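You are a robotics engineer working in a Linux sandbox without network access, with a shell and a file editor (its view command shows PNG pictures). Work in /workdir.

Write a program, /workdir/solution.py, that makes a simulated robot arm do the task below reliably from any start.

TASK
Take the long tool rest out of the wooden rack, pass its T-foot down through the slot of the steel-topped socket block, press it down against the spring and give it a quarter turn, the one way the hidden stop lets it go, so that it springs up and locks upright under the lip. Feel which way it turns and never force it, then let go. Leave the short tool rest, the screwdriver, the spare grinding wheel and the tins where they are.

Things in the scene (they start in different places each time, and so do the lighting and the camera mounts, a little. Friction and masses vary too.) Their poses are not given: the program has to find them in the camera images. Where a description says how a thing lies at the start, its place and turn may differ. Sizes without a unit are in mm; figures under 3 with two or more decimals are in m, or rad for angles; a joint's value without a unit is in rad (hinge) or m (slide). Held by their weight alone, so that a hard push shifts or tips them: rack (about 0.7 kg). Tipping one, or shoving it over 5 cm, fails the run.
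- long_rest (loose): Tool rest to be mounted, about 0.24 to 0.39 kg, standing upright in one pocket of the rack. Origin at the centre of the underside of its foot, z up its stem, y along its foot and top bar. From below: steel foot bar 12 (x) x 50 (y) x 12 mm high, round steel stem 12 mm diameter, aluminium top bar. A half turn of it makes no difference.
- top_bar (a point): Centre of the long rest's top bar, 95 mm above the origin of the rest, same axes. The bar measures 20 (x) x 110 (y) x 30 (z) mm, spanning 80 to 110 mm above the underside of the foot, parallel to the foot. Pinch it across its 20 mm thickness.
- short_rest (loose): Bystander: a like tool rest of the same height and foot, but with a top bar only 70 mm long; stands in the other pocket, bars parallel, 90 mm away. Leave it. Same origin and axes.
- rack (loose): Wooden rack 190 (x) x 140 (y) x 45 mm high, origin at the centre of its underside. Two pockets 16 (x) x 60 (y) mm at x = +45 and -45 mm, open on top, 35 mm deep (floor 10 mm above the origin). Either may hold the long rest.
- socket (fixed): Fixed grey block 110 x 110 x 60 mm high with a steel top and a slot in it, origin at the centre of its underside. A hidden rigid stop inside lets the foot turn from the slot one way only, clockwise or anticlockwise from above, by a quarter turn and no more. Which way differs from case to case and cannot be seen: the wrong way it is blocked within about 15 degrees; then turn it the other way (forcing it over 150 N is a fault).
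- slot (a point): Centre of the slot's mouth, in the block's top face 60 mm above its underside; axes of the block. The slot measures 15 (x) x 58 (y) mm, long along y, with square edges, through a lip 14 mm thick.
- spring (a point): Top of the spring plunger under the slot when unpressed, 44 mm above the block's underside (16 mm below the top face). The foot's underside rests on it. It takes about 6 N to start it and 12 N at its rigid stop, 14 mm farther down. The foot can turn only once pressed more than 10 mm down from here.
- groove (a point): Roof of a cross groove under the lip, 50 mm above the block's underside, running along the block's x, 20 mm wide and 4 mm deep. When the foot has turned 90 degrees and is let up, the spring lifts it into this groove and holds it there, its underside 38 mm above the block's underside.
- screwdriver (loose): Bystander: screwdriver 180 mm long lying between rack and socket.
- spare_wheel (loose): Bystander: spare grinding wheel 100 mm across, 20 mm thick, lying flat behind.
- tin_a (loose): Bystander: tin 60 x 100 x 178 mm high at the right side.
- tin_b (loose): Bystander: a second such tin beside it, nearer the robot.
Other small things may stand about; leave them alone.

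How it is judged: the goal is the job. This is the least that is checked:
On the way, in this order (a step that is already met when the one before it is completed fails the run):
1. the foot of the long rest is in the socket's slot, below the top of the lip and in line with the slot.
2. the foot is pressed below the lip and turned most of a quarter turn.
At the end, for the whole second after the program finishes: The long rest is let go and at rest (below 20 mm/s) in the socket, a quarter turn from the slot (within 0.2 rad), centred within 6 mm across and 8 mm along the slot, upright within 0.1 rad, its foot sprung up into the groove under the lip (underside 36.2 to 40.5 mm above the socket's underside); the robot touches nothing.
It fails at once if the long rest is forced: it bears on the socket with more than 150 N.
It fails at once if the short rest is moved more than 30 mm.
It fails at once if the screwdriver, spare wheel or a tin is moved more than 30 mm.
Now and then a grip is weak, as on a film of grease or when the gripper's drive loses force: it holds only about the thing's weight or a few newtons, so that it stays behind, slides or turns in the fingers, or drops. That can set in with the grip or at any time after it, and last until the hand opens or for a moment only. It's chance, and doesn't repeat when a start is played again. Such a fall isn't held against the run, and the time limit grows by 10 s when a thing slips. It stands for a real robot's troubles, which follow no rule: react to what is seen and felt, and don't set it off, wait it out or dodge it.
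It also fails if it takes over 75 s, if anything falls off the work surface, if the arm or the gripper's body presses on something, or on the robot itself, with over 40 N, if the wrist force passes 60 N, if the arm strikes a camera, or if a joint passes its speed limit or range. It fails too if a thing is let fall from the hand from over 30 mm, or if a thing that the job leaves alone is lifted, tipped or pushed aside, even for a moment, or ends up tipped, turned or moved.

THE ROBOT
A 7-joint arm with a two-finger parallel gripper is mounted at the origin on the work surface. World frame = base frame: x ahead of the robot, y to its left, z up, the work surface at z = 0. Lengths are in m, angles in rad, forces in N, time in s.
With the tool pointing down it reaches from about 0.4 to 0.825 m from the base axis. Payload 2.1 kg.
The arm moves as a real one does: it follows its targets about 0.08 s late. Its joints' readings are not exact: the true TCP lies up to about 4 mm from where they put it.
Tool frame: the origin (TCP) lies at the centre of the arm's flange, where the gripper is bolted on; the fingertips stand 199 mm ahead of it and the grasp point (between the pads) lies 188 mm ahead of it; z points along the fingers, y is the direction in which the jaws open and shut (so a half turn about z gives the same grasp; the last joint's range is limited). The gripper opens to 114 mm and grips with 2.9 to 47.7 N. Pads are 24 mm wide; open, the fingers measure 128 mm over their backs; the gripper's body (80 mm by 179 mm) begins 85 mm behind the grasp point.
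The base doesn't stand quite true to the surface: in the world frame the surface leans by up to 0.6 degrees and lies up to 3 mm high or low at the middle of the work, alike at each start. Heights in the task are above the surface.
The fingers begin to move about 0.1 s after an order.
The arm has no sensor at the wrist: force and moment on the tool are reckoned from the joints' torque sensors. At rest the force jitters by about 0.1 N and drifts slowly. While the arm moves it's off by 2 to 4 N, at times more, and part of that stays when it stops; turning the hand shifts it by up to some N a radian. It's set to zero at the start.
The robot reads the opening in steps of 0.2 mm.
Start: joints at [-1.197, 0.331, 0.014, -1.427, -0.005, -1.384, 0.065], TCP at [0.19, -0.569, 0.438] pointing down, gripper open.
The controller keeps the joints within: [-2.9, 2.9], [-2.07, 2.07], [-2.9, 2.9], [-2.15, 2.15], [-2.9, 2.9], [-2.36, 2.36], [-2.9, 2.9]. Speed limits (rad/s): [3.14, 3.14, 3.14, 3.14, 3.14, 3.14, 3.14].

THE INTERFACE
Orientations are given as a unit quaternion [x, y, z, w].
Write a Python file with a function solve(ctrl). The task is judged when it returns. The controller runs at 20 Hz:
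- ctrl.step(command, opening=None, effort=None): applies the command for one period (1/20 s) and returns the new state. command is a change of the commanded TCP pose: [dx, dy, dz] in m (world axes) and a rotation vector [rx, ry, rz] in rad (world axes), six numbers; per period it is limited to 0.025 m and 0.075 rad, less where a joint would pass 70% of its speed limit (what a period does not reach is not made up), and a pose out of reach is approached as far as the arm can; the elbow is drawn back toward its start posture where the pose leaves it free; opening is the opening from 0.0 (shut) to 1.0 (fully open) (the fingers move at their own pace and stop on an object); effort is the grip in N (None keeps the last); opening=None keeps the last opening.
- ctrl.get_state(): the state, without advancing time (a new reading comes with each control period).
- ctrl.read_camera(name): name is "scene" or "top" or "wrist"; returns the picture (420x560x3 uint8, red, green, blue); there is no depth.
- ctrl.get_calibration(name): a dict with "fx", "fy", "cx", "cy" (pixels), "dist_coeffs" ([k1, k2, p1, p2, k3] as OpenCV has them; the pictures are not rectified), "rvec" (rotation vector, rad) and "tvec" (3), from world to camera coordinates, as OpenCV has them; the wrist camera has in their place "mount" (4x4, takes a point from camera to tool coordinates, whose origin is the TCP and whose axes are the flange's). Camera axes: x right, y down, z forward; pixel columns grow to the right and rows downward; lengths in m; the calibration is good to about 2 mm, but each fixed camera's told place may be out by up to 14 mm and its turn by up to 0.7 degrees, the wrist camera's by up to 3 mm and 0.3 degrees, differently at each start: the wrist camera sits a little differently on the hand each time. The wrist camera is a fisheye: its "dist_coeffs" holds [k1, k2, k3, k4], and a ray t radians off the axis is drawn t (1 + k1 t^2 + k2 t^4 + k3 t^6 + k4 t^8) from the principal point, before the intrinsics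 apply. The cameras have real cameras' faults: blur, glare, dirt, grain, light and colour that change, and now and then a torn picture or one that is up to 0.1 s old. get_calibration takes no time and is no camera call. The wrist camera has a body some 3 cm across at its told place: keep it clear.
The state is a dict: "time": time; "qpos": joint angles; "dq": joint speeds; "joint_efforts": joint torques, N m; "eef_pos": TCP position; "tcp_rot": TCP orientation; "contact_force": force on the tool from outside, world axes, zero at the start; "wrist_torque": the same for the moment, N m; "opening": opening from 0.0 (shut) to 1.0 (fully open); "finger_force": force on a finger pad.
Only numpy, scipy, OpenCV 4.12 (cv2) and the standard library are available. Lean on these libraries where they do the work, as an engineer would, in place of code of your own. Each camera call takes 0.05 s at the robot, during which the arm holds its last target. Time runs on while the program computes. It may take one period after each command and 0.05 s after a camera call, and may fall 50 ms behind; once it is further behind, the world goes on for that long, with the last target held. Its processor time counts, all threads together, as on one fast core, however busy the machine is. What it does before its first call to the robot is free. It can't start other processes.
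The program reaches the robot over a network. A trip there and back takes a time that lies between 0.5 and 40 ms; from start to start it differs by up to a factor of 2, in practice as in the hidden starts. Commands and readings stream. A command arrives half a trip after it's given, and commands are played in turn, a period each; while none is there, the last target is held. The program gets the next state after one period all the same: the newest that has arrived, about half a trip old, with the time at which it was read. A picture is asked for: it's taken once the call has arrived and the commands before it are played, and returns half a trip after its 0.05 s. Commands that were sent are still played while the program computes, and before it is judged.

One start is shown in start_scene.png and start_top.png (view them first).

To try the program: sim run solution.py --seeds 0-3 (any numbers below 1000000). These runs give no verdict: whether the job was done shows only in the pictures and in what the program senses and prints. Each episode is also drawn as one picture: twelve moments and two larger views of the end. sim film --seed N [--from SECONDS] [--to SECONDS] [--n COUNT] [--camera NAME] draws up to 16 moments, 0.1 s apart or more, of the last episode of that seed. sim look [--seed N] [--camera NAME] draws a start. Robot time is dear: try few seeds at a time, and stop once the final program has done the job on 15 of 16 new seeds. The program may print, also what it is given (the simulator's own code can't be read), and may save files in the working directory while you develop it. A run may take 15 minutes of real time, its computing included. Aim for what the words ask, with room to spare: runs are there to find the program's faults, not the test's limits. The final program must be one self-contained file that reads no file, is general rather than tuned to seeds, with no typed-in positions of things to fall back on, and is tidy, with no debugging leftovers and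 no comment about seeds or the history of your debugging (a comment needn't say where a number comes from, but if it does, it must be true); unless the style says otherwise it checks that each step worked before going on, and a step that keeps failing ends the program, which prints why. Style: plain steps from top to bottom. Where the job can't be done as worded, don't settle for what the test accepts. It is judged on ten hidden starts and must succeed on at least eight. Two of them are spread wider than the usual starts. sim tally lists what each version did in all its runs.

View /workdir/start_scene.png

View /workdir/start_top.png

```bash
cd /workdir; ls -la; sim --help; sim run --help; sim look --help; sim film --help; python3 -V; nproc; python3 -c "import matplotlib"
```

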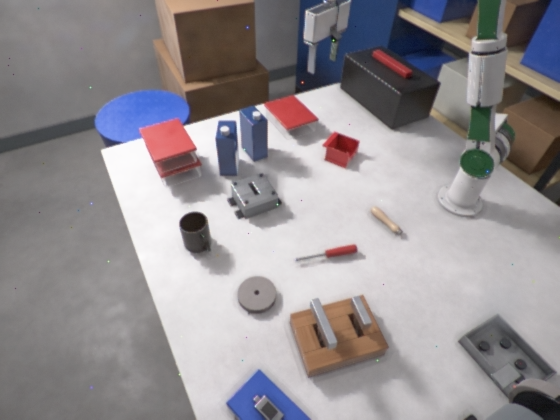

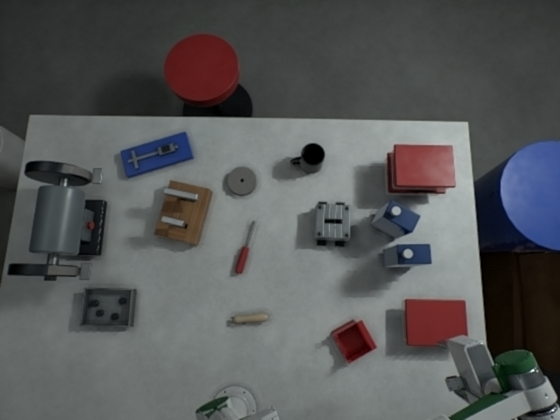

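```text
total 520
drwxr-xr-x  3 agent agent   4096 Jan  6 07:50 .
drwxr-xr-x 23 root  root    4096 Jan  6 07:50 ..
drwxr-xr-x  2 agent agent   4096 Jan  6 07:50 pics
-rw-r--r--  1 agent agent 274828 Jan  1  1970 start_scene.png
-rw-r--r--  1 agent agent 238835 Jan  1  1970 start_top.png
usage: sim [-h] {run,look,film,tally} ...

positional arguments:
  {run,look,film,tally}

options:
  -h, --help            show this help message and exit
usage: sim run [-h] [--seeds SEEDS] [--film] program

positional arguments:
  program

options:
  -h, --help     show this help message and exit
  --seeds SEEDS
  --film
usage: sim look [-h] [--seed SEED] [--camera CAMERA]

options:
  -h, --help       show this help message and exit
  --seed SEED
  --camera CAMERA
usage: sim film [-h] [--seed SEED] [--from START] [--to STOP] [--n N]
                [--camera CAMERA]

options:
  -h, --help       show this help message and exit
  --seed SEED
  --from START
  --to STOP
  --n N
  --camera CAMERA
Python 3.13.15
4
Traceback (most recent call last):
  File "<string>", line 1, in <module>
    import matplotlib
ModuleNotFoundError: No module named 'matplotlib'
```

```bash
cd /workdir; for s in 0 1 2 3 4 5; do for c in top scene; do sim look --seed $s --camera $c; done; done; sim look --seed 0 --camera wrist; ls pics; sim tally
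```

```text
picture: /workdir/pics/look_1.png
picture: /workdir/pics/look_2.png
picture: /workdir/pics/look_3.png
picture: /workdir/pics/look_4.png
picture: /workdir/pics/look_5.png
picture: /workdir/pics/look_6.png
picture: /workdir/pics/look_7.png
picture: /workdir/pics/look_8.png
picture: /workdir/pics/look_9.png
picture: /workdir/pics/look_10.png
picture: /workdir/pics/look_11.png
picture: /workdir/pics/look_12.png
picture: /workdir/pics/look_13.png
look_1.png
look_10.png
look_11.png
look_12.png
look_13.png
look_2.png
look_3.png
look_4.png
look_5.png
look_6.png
look_7.png
look_8.png
look_9.png
no runs yet
```

```bash
cd /workdir; python3 -c "
import cv2,numpy as np
I=[cv2.imread(f'pics/look_{i}.png') for i in range(1,14)]
print(I[0].shape)
cv2.imwrite('/tmp/a.png',np.vstack([np.hstack(I[0:6:2]),np.hstack(I[6:12:2])]))
cv2.imwrite('/tmp/b.png',np.vstack([np.hstack(I[1:6:2]),np.hstack(I[7:12:2])]))
"
```

View /tmp/a.png

View /tmp/b.png

View /workdir/pics/look_13.png

```text
(420, 560, 3)
```

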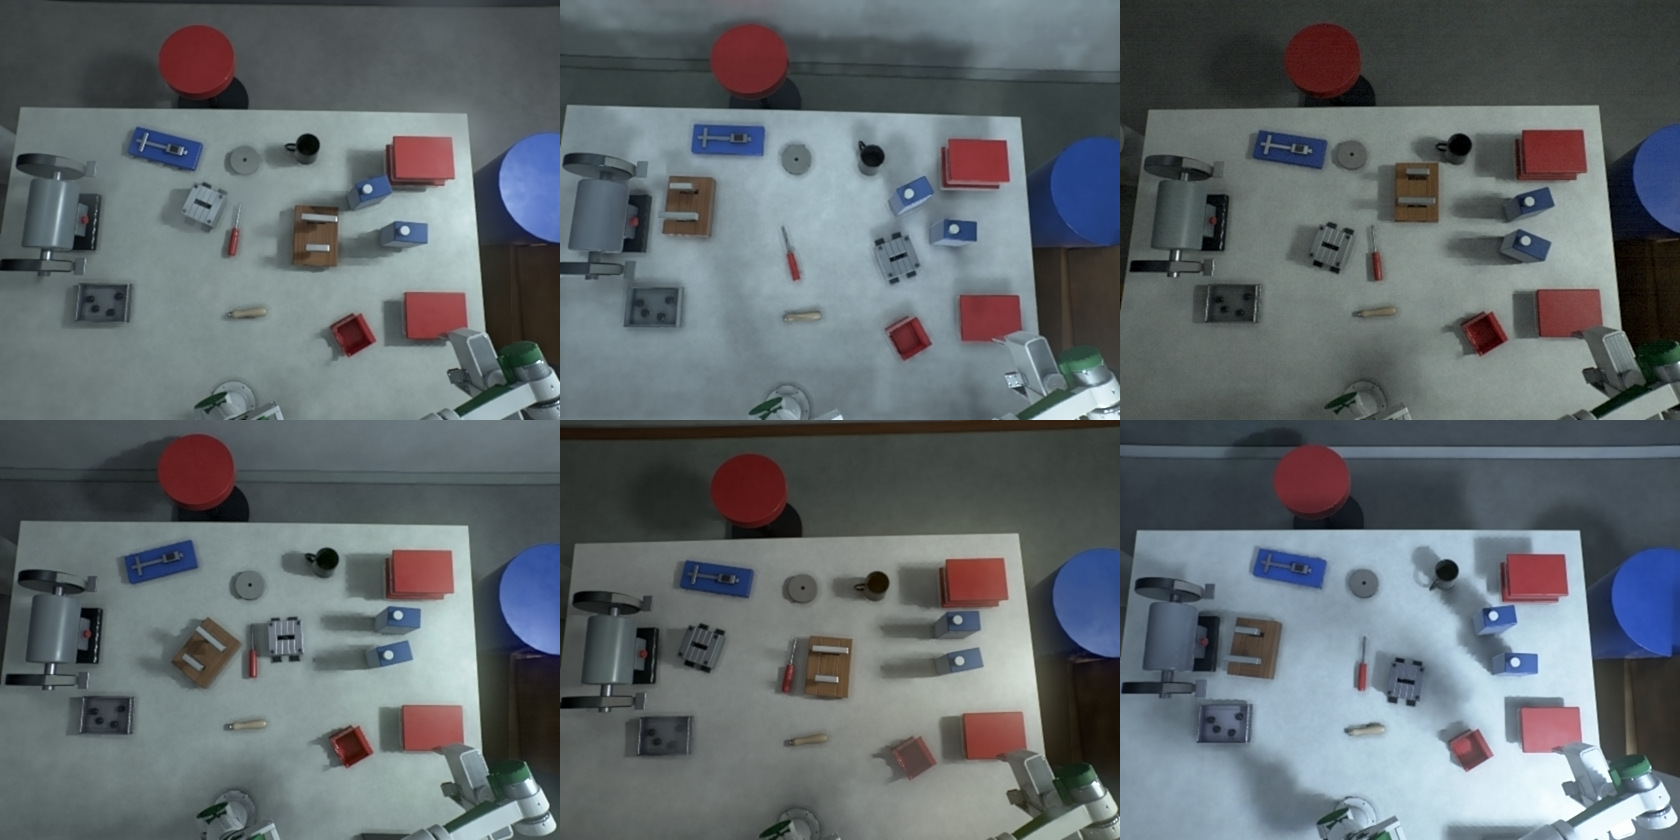

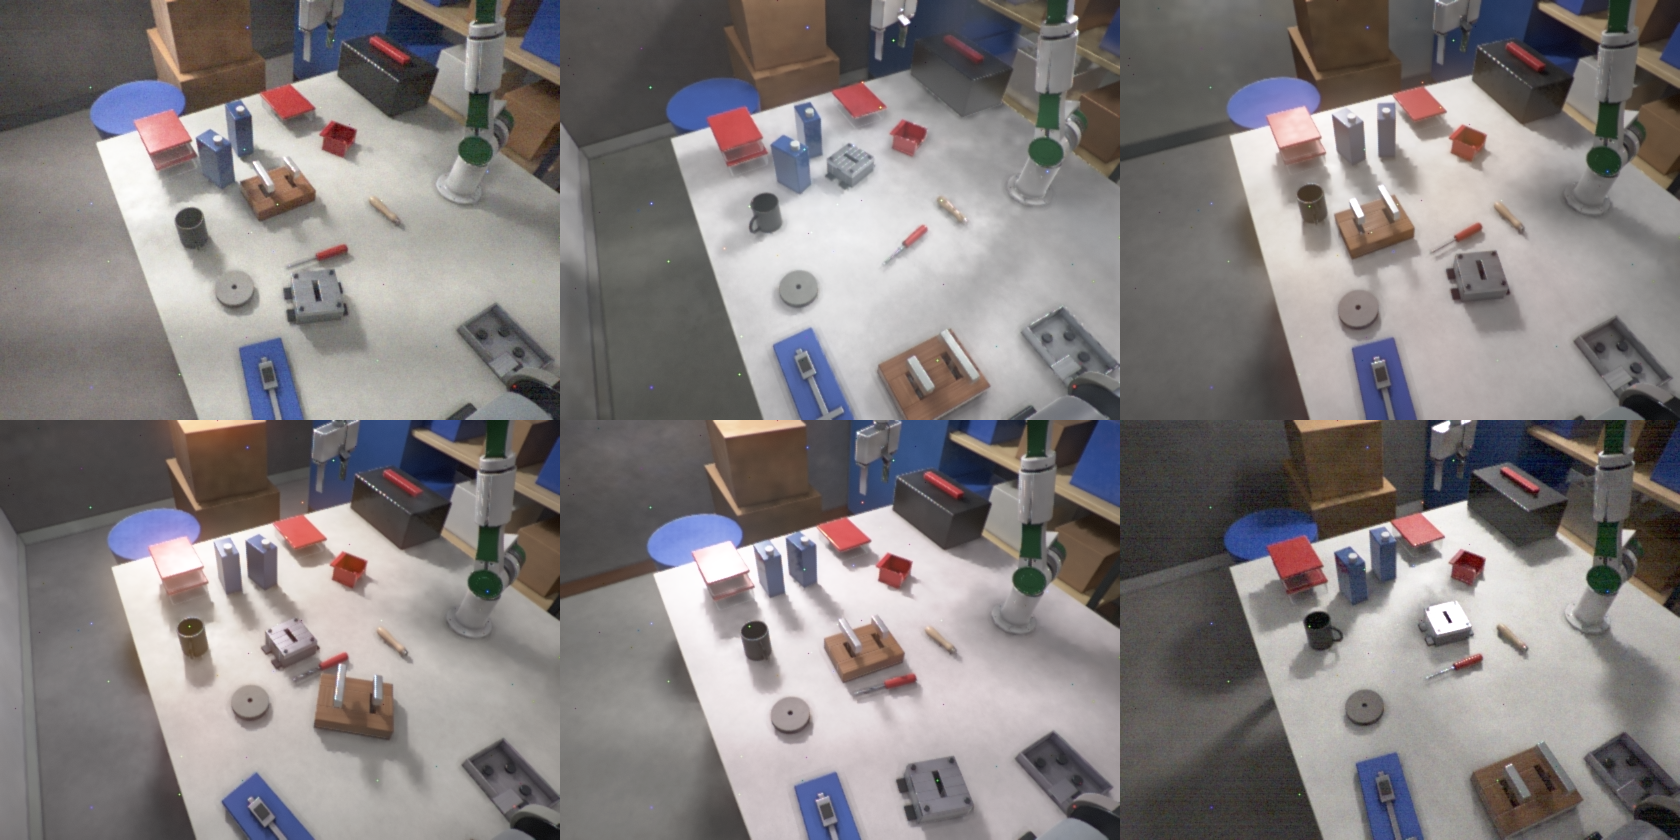

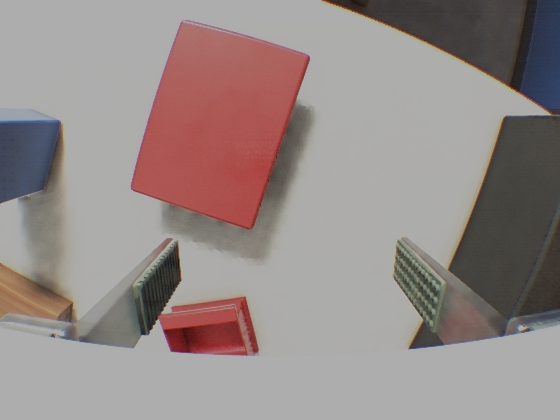

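```bash
cd /workdir; mkdir -p dev; cat > dev/p0.py <<'E'
import numpy as np, pickle
def solve(ctrl):
    np.set_printoptions(precision=4,suppress=True)
    print(ctrl.get_state())
    for n in ("scene","top","wrist"): print(n,ctrl.get_calibration(n))
E
sim run dev/p0.py --seeds 0; ls pics
```

```text
seed 0: ran (1.3 s)
  peaks (forces smoothed over 0.04 s; joint_speed as a share of its limit): {'wrist_N': 0.05, 'joint_speed': 0.0}
  printed:
    {'time': 0.0, 'qpos': array([-1.1959,  0.3306,  0.0173, -1.4273, -0.0045, -1.3806,  0.0667]), 'dq': array([-0.0001, -0.0016, -0.0026, -0.0002,  0.0012,  0.0049,  0.0005]), 'joint_efforts': array([ -0.0638, -23.8352,  -0.9227,  12.5538,  -0.6023,   0.0034,
             0.018 ]), 'eef_pos': array([ 0.1927, -0.5689,  0.4374]), 'tcp_rot': array([ 0.8123, -0.5832,  0.0016,  0.0003]), 'contact_force': array([0., 0., 0.]), 'wrist_torque': array([-0.0021, -0.0013, -0.0031]), 'finger_force': 0.0, 'opening': 1.000035229874934}
    scene {'fx': 379.84625, 'fy': 379.37375, 'cx': 276.07, 'cy': 211.2325, 'dist_coeffs': array([-0.0552,  0.0623, -0.0002,  0.0015, -0.0211]), 'rvec': array([ 0.6929,  2.7044, -0.9795]), 'tvec': array([ 0.5776, -0.0668,  1.2165])}
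    top {'fx': 370.055, 'fy': 370.055, 'cx': 279.5, 'cy': 209.5, 'dist_coeffs': array([-0.05,  0.06,  0.  ,  0.  ,  0.  ]), 'rvec': array([ 2.1292, -2.1189,  0.1892]), 'tvec': array([-0.1402,  0.6064,  1.1349])}
    wrist {'fx': 366.8875, 'fy': 366.625, 'cx': 279.5, 'cy': 209.5, 'dist_coeffs': array([-0.012,  0.   ,  0.   ,  0.   ]), 'mount': array([[ 0.0011, -0.9749, -0.2226,  0.0653],
           [ 1.    ,  0.001 ,  0.0006, -0.002 ],
           [-0.0003, -0.2226,  0.9749,  0.0191],
           [ 0.    ,  0.    ,  0.    ,  1.    ]])}
1 run
look_1.png
look_10.png
look_11.png
look_12.png
look_13.png
look_2.png
look_3.png
look_4.png
look_5.png
look_6.png
look_7.png
look_8.png
look_9.png
```

```bash
cd /workdir; mkdir -p data; for s in $(seq 0 39); do f=$(sim look --seed $s --camera top | awk '{print $2}'); mv $f data/top_$s.png; done
cat > dev/r.py <<'E'
import cv2,numpy as np
cal=dict(fx=370.055,fy=370.055,cx=279.5,cy=209.5,dist_coeffs=np.array([-0.05,0.06,0,0,0]),rvec=np.array([2.1292,-2.1189,0.1892]),tvec=np.array([-0.1402,0.6064,1.1349]))
K=np.array([[cal['fx'],0,cal['cx']],[0,cal['fy'],cal['cy']],[0,0,1]])
xs=np.arange(0.95,0.3,-0.0025); ys=np.arange(0.55,-0.55,-0.0025)
X,Y=np.meshgrid(xs,ys,indexing='ij')
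uv=cv2.projectPoints(np.stack([X,Y,X*0+0.06],-1).reshape(-1,3),cal['rvec'],cal['tvec'],K,cal['dist_coeffs'])[0].reshape(*X.shape,2).astype('f4')
O=[cv2.remap(cv2.imread(f'data/top_{s}.png'),uv,None,cv2.INTER_CUBIC) for s in range(40)]
for k in range(2): cv2.imwrite(f'/tmp/a{k}.png',np.vstack([np.hstack(O[20*k+4*i:20*k+4*i+4]) for i in range(5)]))
E
python3 dev/r.py
```

View /tmp/a0.png

View /tmp/a1.png

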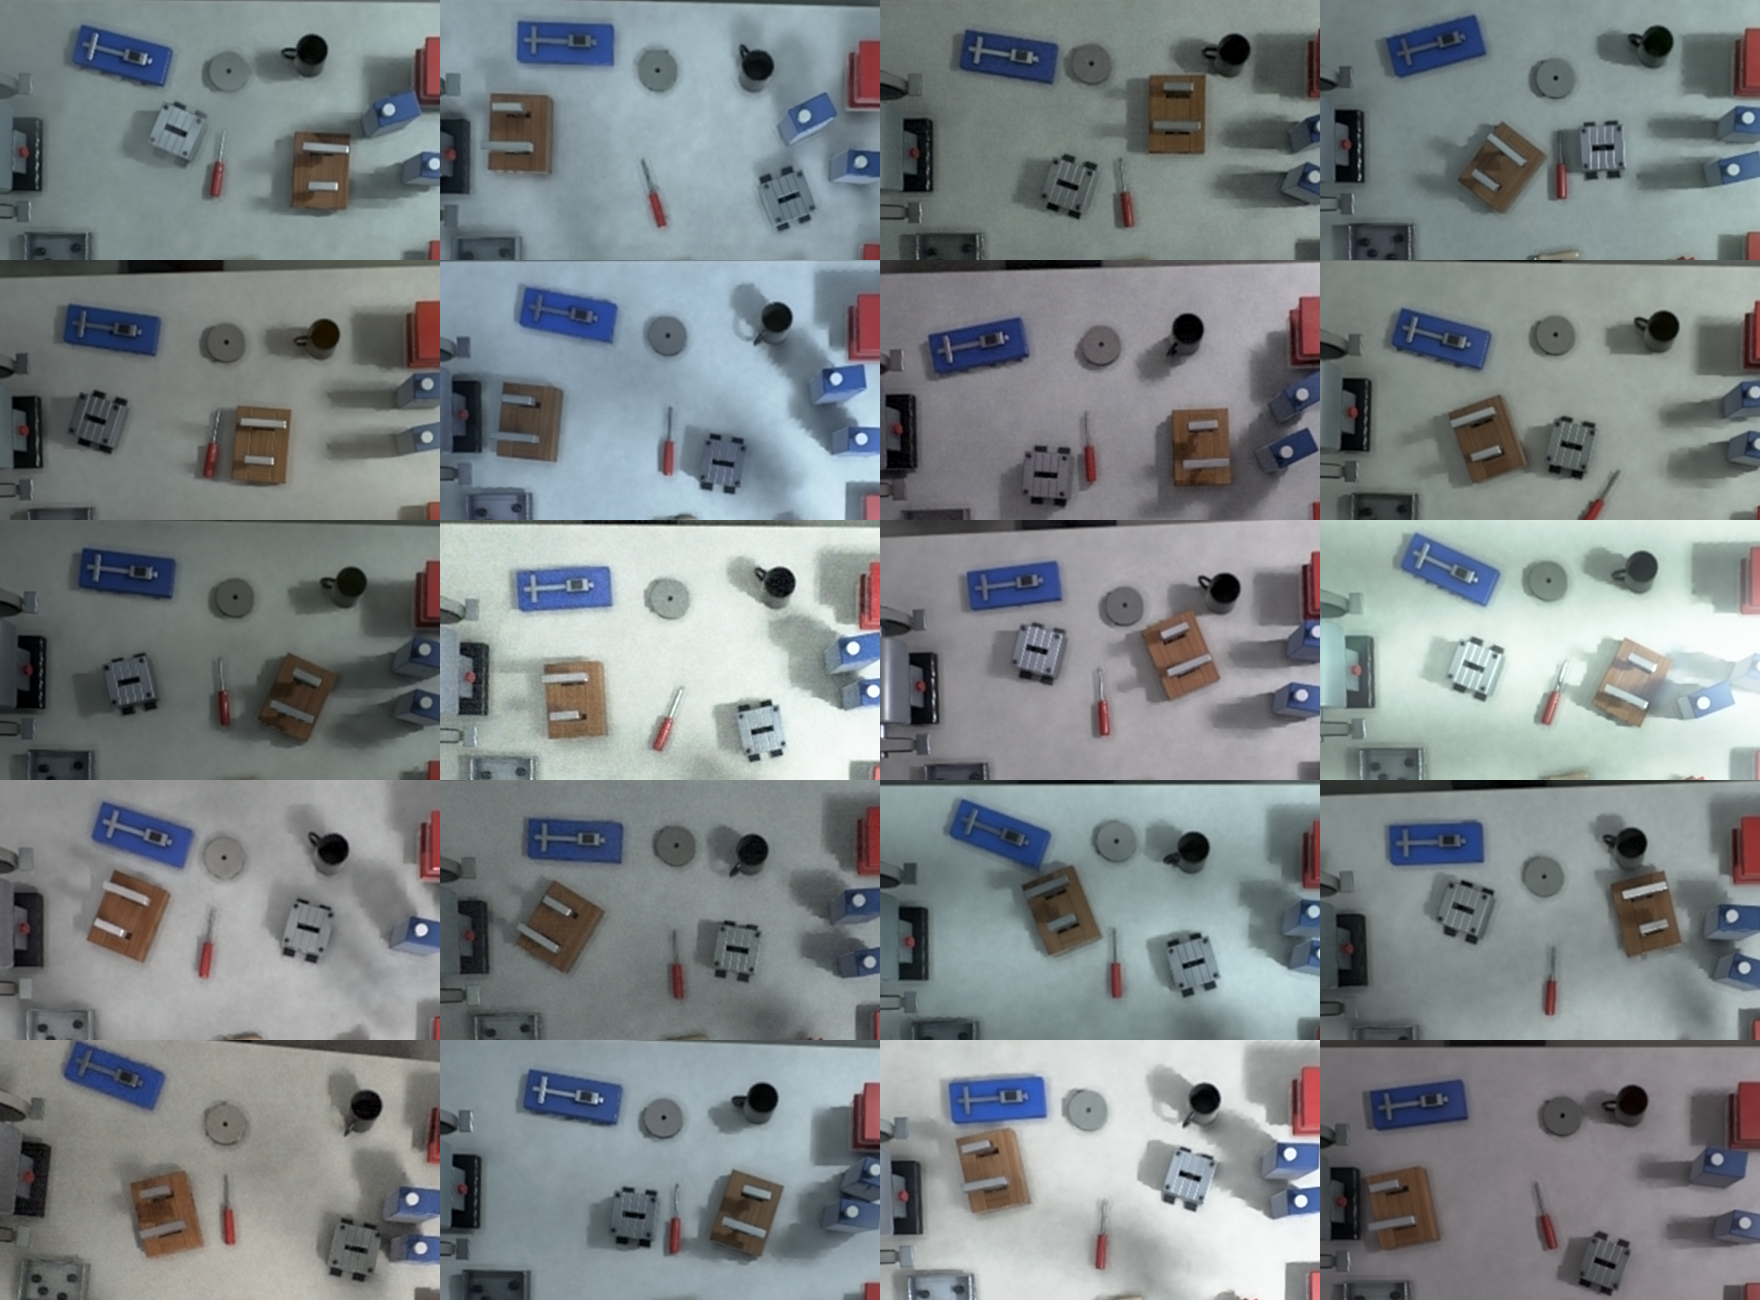

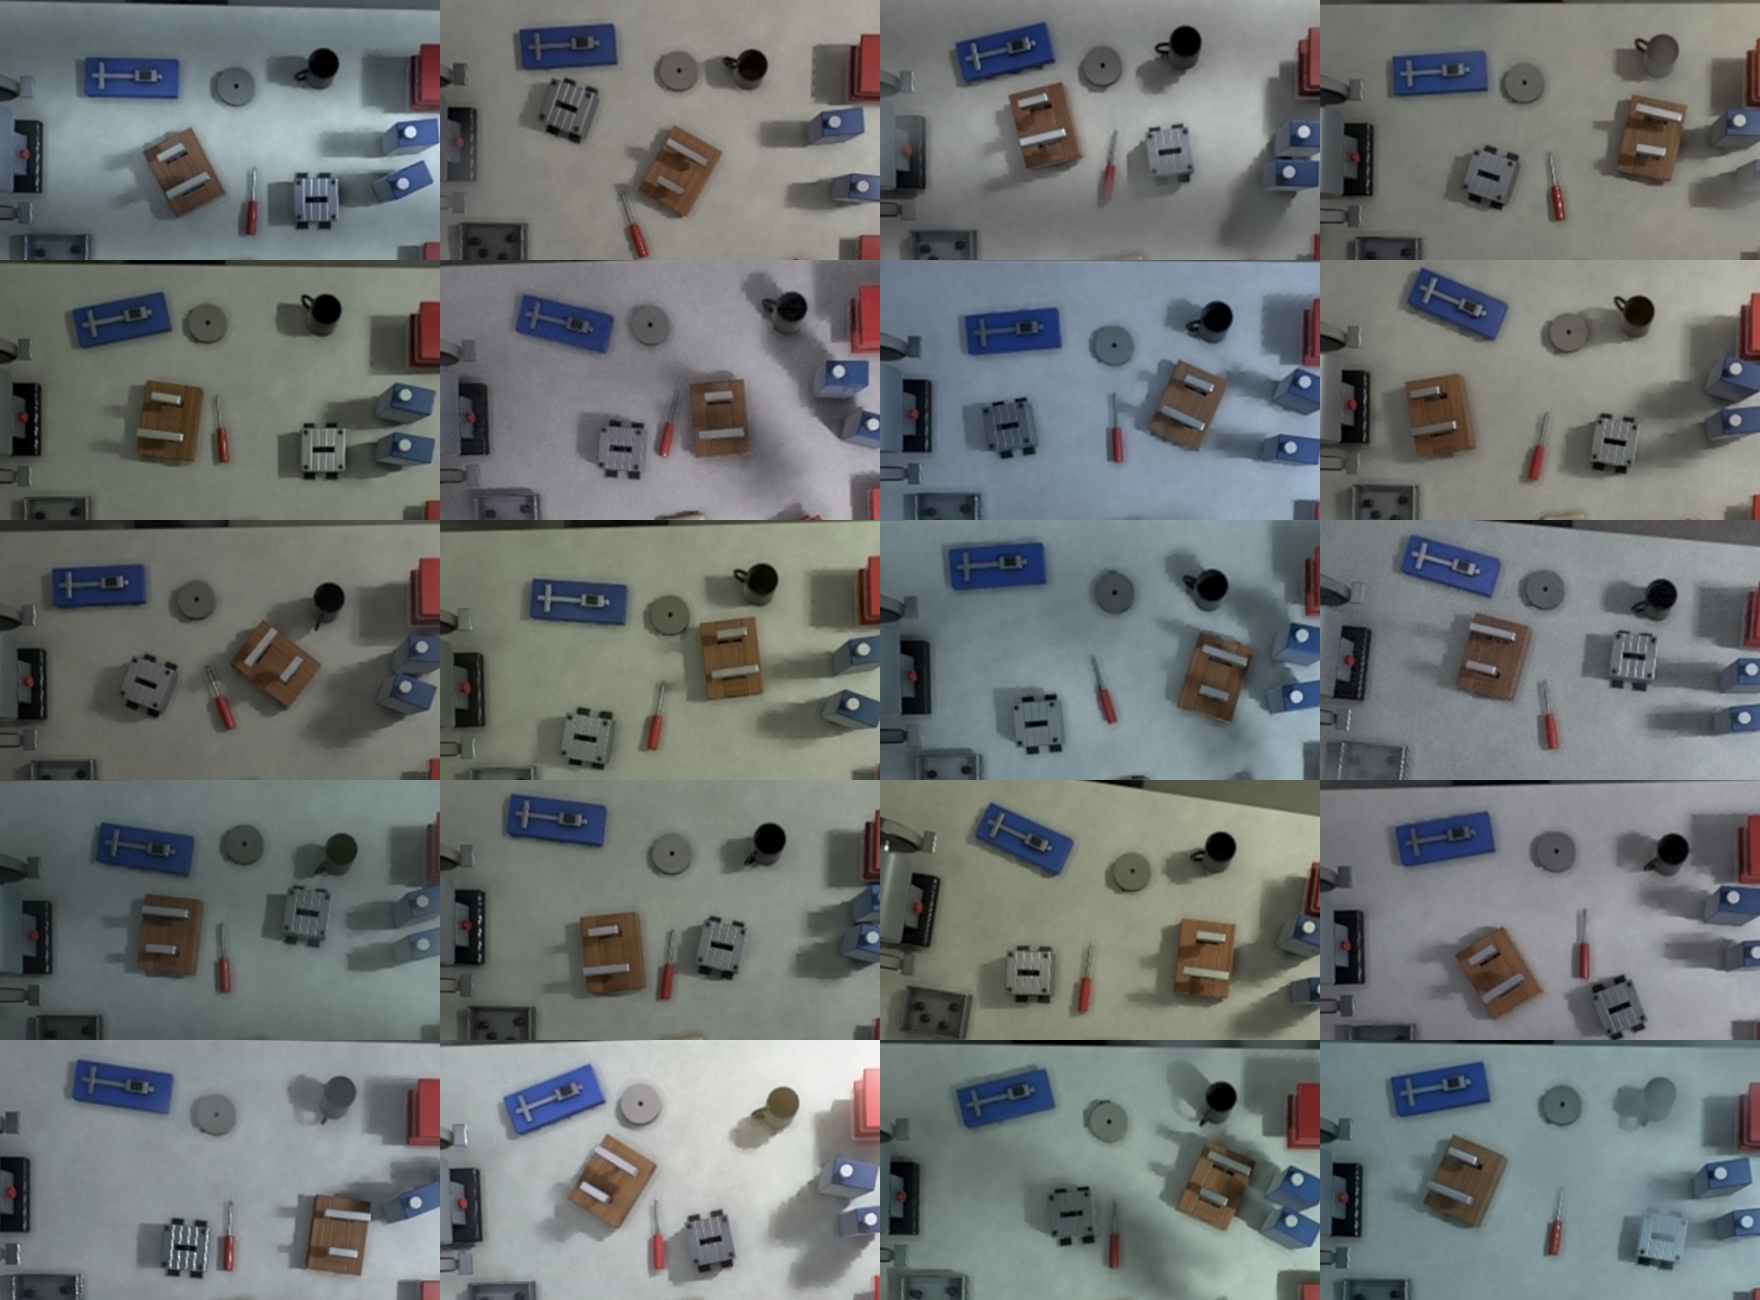

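```bash
cd /workdir; cat > dev/coarse.py <<'E'
import cv2,numpy as np
cv2.setNumThreads(1)
CELL=0.003
def plan_view(img,cal,z):
    K=np.array([[cal['fx'],0,cal['cx']],[0,cal['fy'],cal['cy']],[0,0,1]])
    X,Y=np.meshgrid(np.arange(0.25,0.95,CELL),np.arange(-0.6,0.6,CELL))
    from scipy.spatial.transform import Rotation as R
    P=np.stack([X,Y,X*0+z],-1)@R.from_rotvec(cal['rvec']).as_matrix().T+cal['tvec']
    x,y=P[...,0]/P[...,2],P[...,1]/P[...,2]
    k1,k2,p1,p2,k3=cal['dist_coeffs']; r=x*x+y*y; g=1+r*(k1+r*(k2+r*k3))
    return cv2.remap(img,(x*g*cal['fx']+cal['cx']).astype('f4'),(y*g*cal['fy']+cal['cy']).astype('f4'),cv2.INTER_LINEAR,borderMode=cv2.BORDER_REPLICATE)
def match(feat,pattern,half,yaws):
    n=int(half/CELL); g=np.arange(-n,n+1)*CELL; X,Y=np.meshgrid(g,g)
    best=(-1,)
    S=[]
    for a in yaws:
        T=pattern(np.cos(a)*X+np.sin(a)*Y,-np.sin(a)*X+np.cos(a)*Y).astype('f4')
        S.append(cv2.matchTemplate(feat,cv2.GaussianBlur(T,(0,0),0.8),cv2.TM_CCOEFF_NORMED))
    S=np.array(S); out=[]
    for _ in range(2):
        k,i,j=np.unravel_index(S.argmax(),S.shape)
        out.append((S[k,i,j],0.25+(j+n)*CELL,-0.6+(i+n)*CELL,yaws[k]))
        S[:,max(0,i-20):i+20,max(0,j-20):j+20]=-1
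    return out
def sock(x,y):
    x,y=abs(x),abs(y)
    return ((x<.0075)&(y<.029))+0.7*(np.hypot(x-.04,y-.04)<.007)
def rack(x,y):
    x,y=abs(x),abs(y)
    return (x<.095)*(y<.07)*(1-0.5*((abs(x-.045)<.012)&(y<.045)))
def find(img,cal):
    v=plan_view(img,cal,0.06).astype('f4')
    g=cv2.GaussianBlur(np.log(v.mean(2)+10),(0,0),0.7)
    bh=cv2.morphologyEx(g,cv2.MORPH_BLACKHAT,cv2.getStructuringElement(cv2.MORPH_ELLIPSE,(9,9)))
    s=match(bh,sock,0.054,np.radians(np.arange(-90,90,6)))
    L=np.log(cv2.GaussianBlur(v,(0,0),1)+10); L-=np.median(L[::4,::4],axis=(0,1))
    rg,gb=L[...,0]-L[...,1],L[...,1]-L[...,2]
    wood=np.clip(np.minimum(rg,2*gb),0,0.25)*(rg<3*gb+.1)
    r=match(wood.astype('f4'),rack,0.125,np.radians(np.arange(-90,90,6)))
    return s,r,bh,wood
if __name__=='__main__':
    import time
    cal=dict(fx=370.055,fy=370.055,cx=279.5,cy=209.5,dist_coeffs=np.array([-0.05,0.06,0,0,0]),rvec=np.array([2.1292,-2.1189,0.1892]),tvec=np.array([-0.1402,0.6064,1.1349]))
    for s in range(40):
        t=time.time();a,b,bh,w=find(cv2.imread(f'data/top_{s}.png')[...,::-1],cal)
        print(s,np.round(a[0],2),round(a[1][0],2),'|',np.round(b[0],2),round(b[1][0],2),round(time.time()-t,2))
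E
python3 dev/coarse.py
```

```text
0 [ 0.86  0.62  0.11 -0.42] 0.68 | [ 0.88  0.53 -0.25  0.  ] 0.63 0.32
1 [ 0.75  0.46 -0.32  0.42] 0.74 | [0.84 0.62 0.35 0.  ] 0.55 0.08
2 [ 0.81  0.72 -0.19  0.  ] 0.76 | [ 0.85  0.67 -0.19  0.  ] 0.57 0.08
3 [ 0.81  0.58 -0.16  0.  ] 0.75 | [ 0.91  0.53  0.1  -0.63] 0.45 0.08
4 [ 0.77  0.55  0.32 -0.31] 0.7 | [ 0.91  0.49 -0.1  -0.1 ] 0.64 0.09
5 [ 0.76  0.44 -0.16 -0.1 ] 0.73 | [ 0.88  0.55  0.33 -0.1 ] 0.56 0.08
6 [0.83 0.42 0.14 0.  ] 0.72 | [ 0.91  0.48 -0.25  0.  ] 0.6 0.09
7 [ 0.75  0.49 -0.07 -0.21] 0.73 | [0.85 0.51 0.14 0.31] 0.6 0.08
8 [0.84 0.55 0.23 0.21] 0.67 | [ 0.91  0.51 -0.19 -0.42] 0.52 0.08
9 [ 0.77  0.43 -0.25  0.21] 0.69 | [0.87 0.5  0.21 0.  ] 0.62 0.09
10 [ 0.82  0.63  0.16 -0.21] 0.75 | [ 0.87  0.62 -0.2   0.42] 0.51 0.08
11 [ 0.71  0.59  0.17 -0.42] 0.66 | [ 0.59  0.55 -0.22 -0.42] 0.53 0.08
12 [ 0.8   0.58 -0.22 -0.21] 0.71 | [ 0.88  0.61  0.23 -0.42] 0.5 0.09
13 [ 0.8   0.53 -0.19 -0.21] 0.74 | [ 0.89  0.58  0.25 -0.52] 0.53 0.09
14 [0.8  0.58 0.08 0.42] 0.76 | [0.82 0.63 0.1  0.31] 0.61 0.09
15 [ 0.78  0.63  0.2  -0.31] 0.75 | [ 0.89  0.62 -0.26  0.21] 0.62 0.09
16 [ 0.77  0.43 -0.34 -0.21] 0.71 | [0.87 0.52 0.14 0.21] 0.55 0.08
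17 [ 0.81  0.51  0.07 -0.1 ] 0.66 | [ 0.88  0.52 -0.22 -0.31] 0.54 0.08
18 [ 0.81  0.61 -0.22 -0.31] 0.76 | [0.83 0.63 0.27 0.21] 0.56 0.08
19 [ 0.73  0.56  0.01 -1.26] 0.72 | [0.84 0.54 0.34 0.21] 0.55 0.09
20 [ 0.84  0.45 -0.24  0.  ] 0.74 | [0.87 0.52 0.09 0.52] 0.51 0.08
21 [ 0.77  0.68  0.24 -0.42] 0.7 | [ 0.93  0.52 -0.05 -0.52] 0.52 0.09
22 [ 0.82  0.57 -0.17  0.1 ] 0.8 | [0.81 0.64 0.14 0.21] 0.54 0.09
23 [ 0.76  0.51  0.13 -0.31] 0.71 | [ 0.77  0.61 -0.28 -0.21] 0.6 0.08
24 [ 0.87  0.48 -0.26  0.  ] 0.75 | [ 0.89  0.55  0.13 -0.1 ] 0.55 0.09
25 [0.8  0.48 0.1  0.  ] 0.69 | [ 0.89  0.56 -0.15  0.1 ] 0.58 0.08
26 [0.79 0.54 0.23 0.21] 0.7 | [ 0.9   0.59 -0.22 -0.42] 0.52 0.08
27 [ 0.8   0.5  -0.19 -0.1 ] 0.72 | [0.85 0.57 0.25 0.21] 0.56 0.08
28 [ 0.76  0.5  -0.14 -0.63] 0.76 | [ 0.89  0.59 -0.13  0.94] 0.51 0.08
29 [ 0.81  0.41  0.19 -0.1 ] 0.68 | [ 0.89  0.61 -0.18  0.1 ] 0.57 0.08
30 [0.84 0.44 0.16 0.1 ] 0.77 | [ 0.91  0.56 -0.29 -0.31] 0.59 0.08
31 [ 0.82  0.61 -0.23 -0.1 ] 0.74 | [ 0.85  0.61  0.11 -0.31] 0.58 0.08
32 [ 0.83  0.62 -0.22 -0.1 ] 0.79 | [ 1.    0.66 -0.18  0.42] 0.89 0.08
33 [ 0.8   0.54 -0.15 -0.21] 0.77 | [0.86 0.52 0.12 0.1 ] 0.57 0.08
34 [0.87 0.47 0.18 0.  ] 0.77 | [ 0.9   0.51 -0.26 -0.1 ] 0.57 0.09
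35 [0.81 0.5  0.12 0.63] 0.76 | [0.87 0.47 0.1  0.52] 0.49 0.09
36 [ 0.69  0.43  0.09 -0.1 ] 0.66 | [ 0.9   0.47 -0.29 -0.1 ] 0.63 0.08
37 [ 0.79  0.45 -0.13  0.21] 0.69 | [ 0.87  0.6   0.12 -0.52] 0.5 0.08
38 [0.82 0.52 0.07 0.1 ] 0.81 | [ 0.86  0.59 -0.29 -0.42] 0.6 0.08
39 [ 0.76  0.84 -0.28  0.73] 0.69 | [ 0.88  0.6   0.19 -0.42] 0.51 0.08
```

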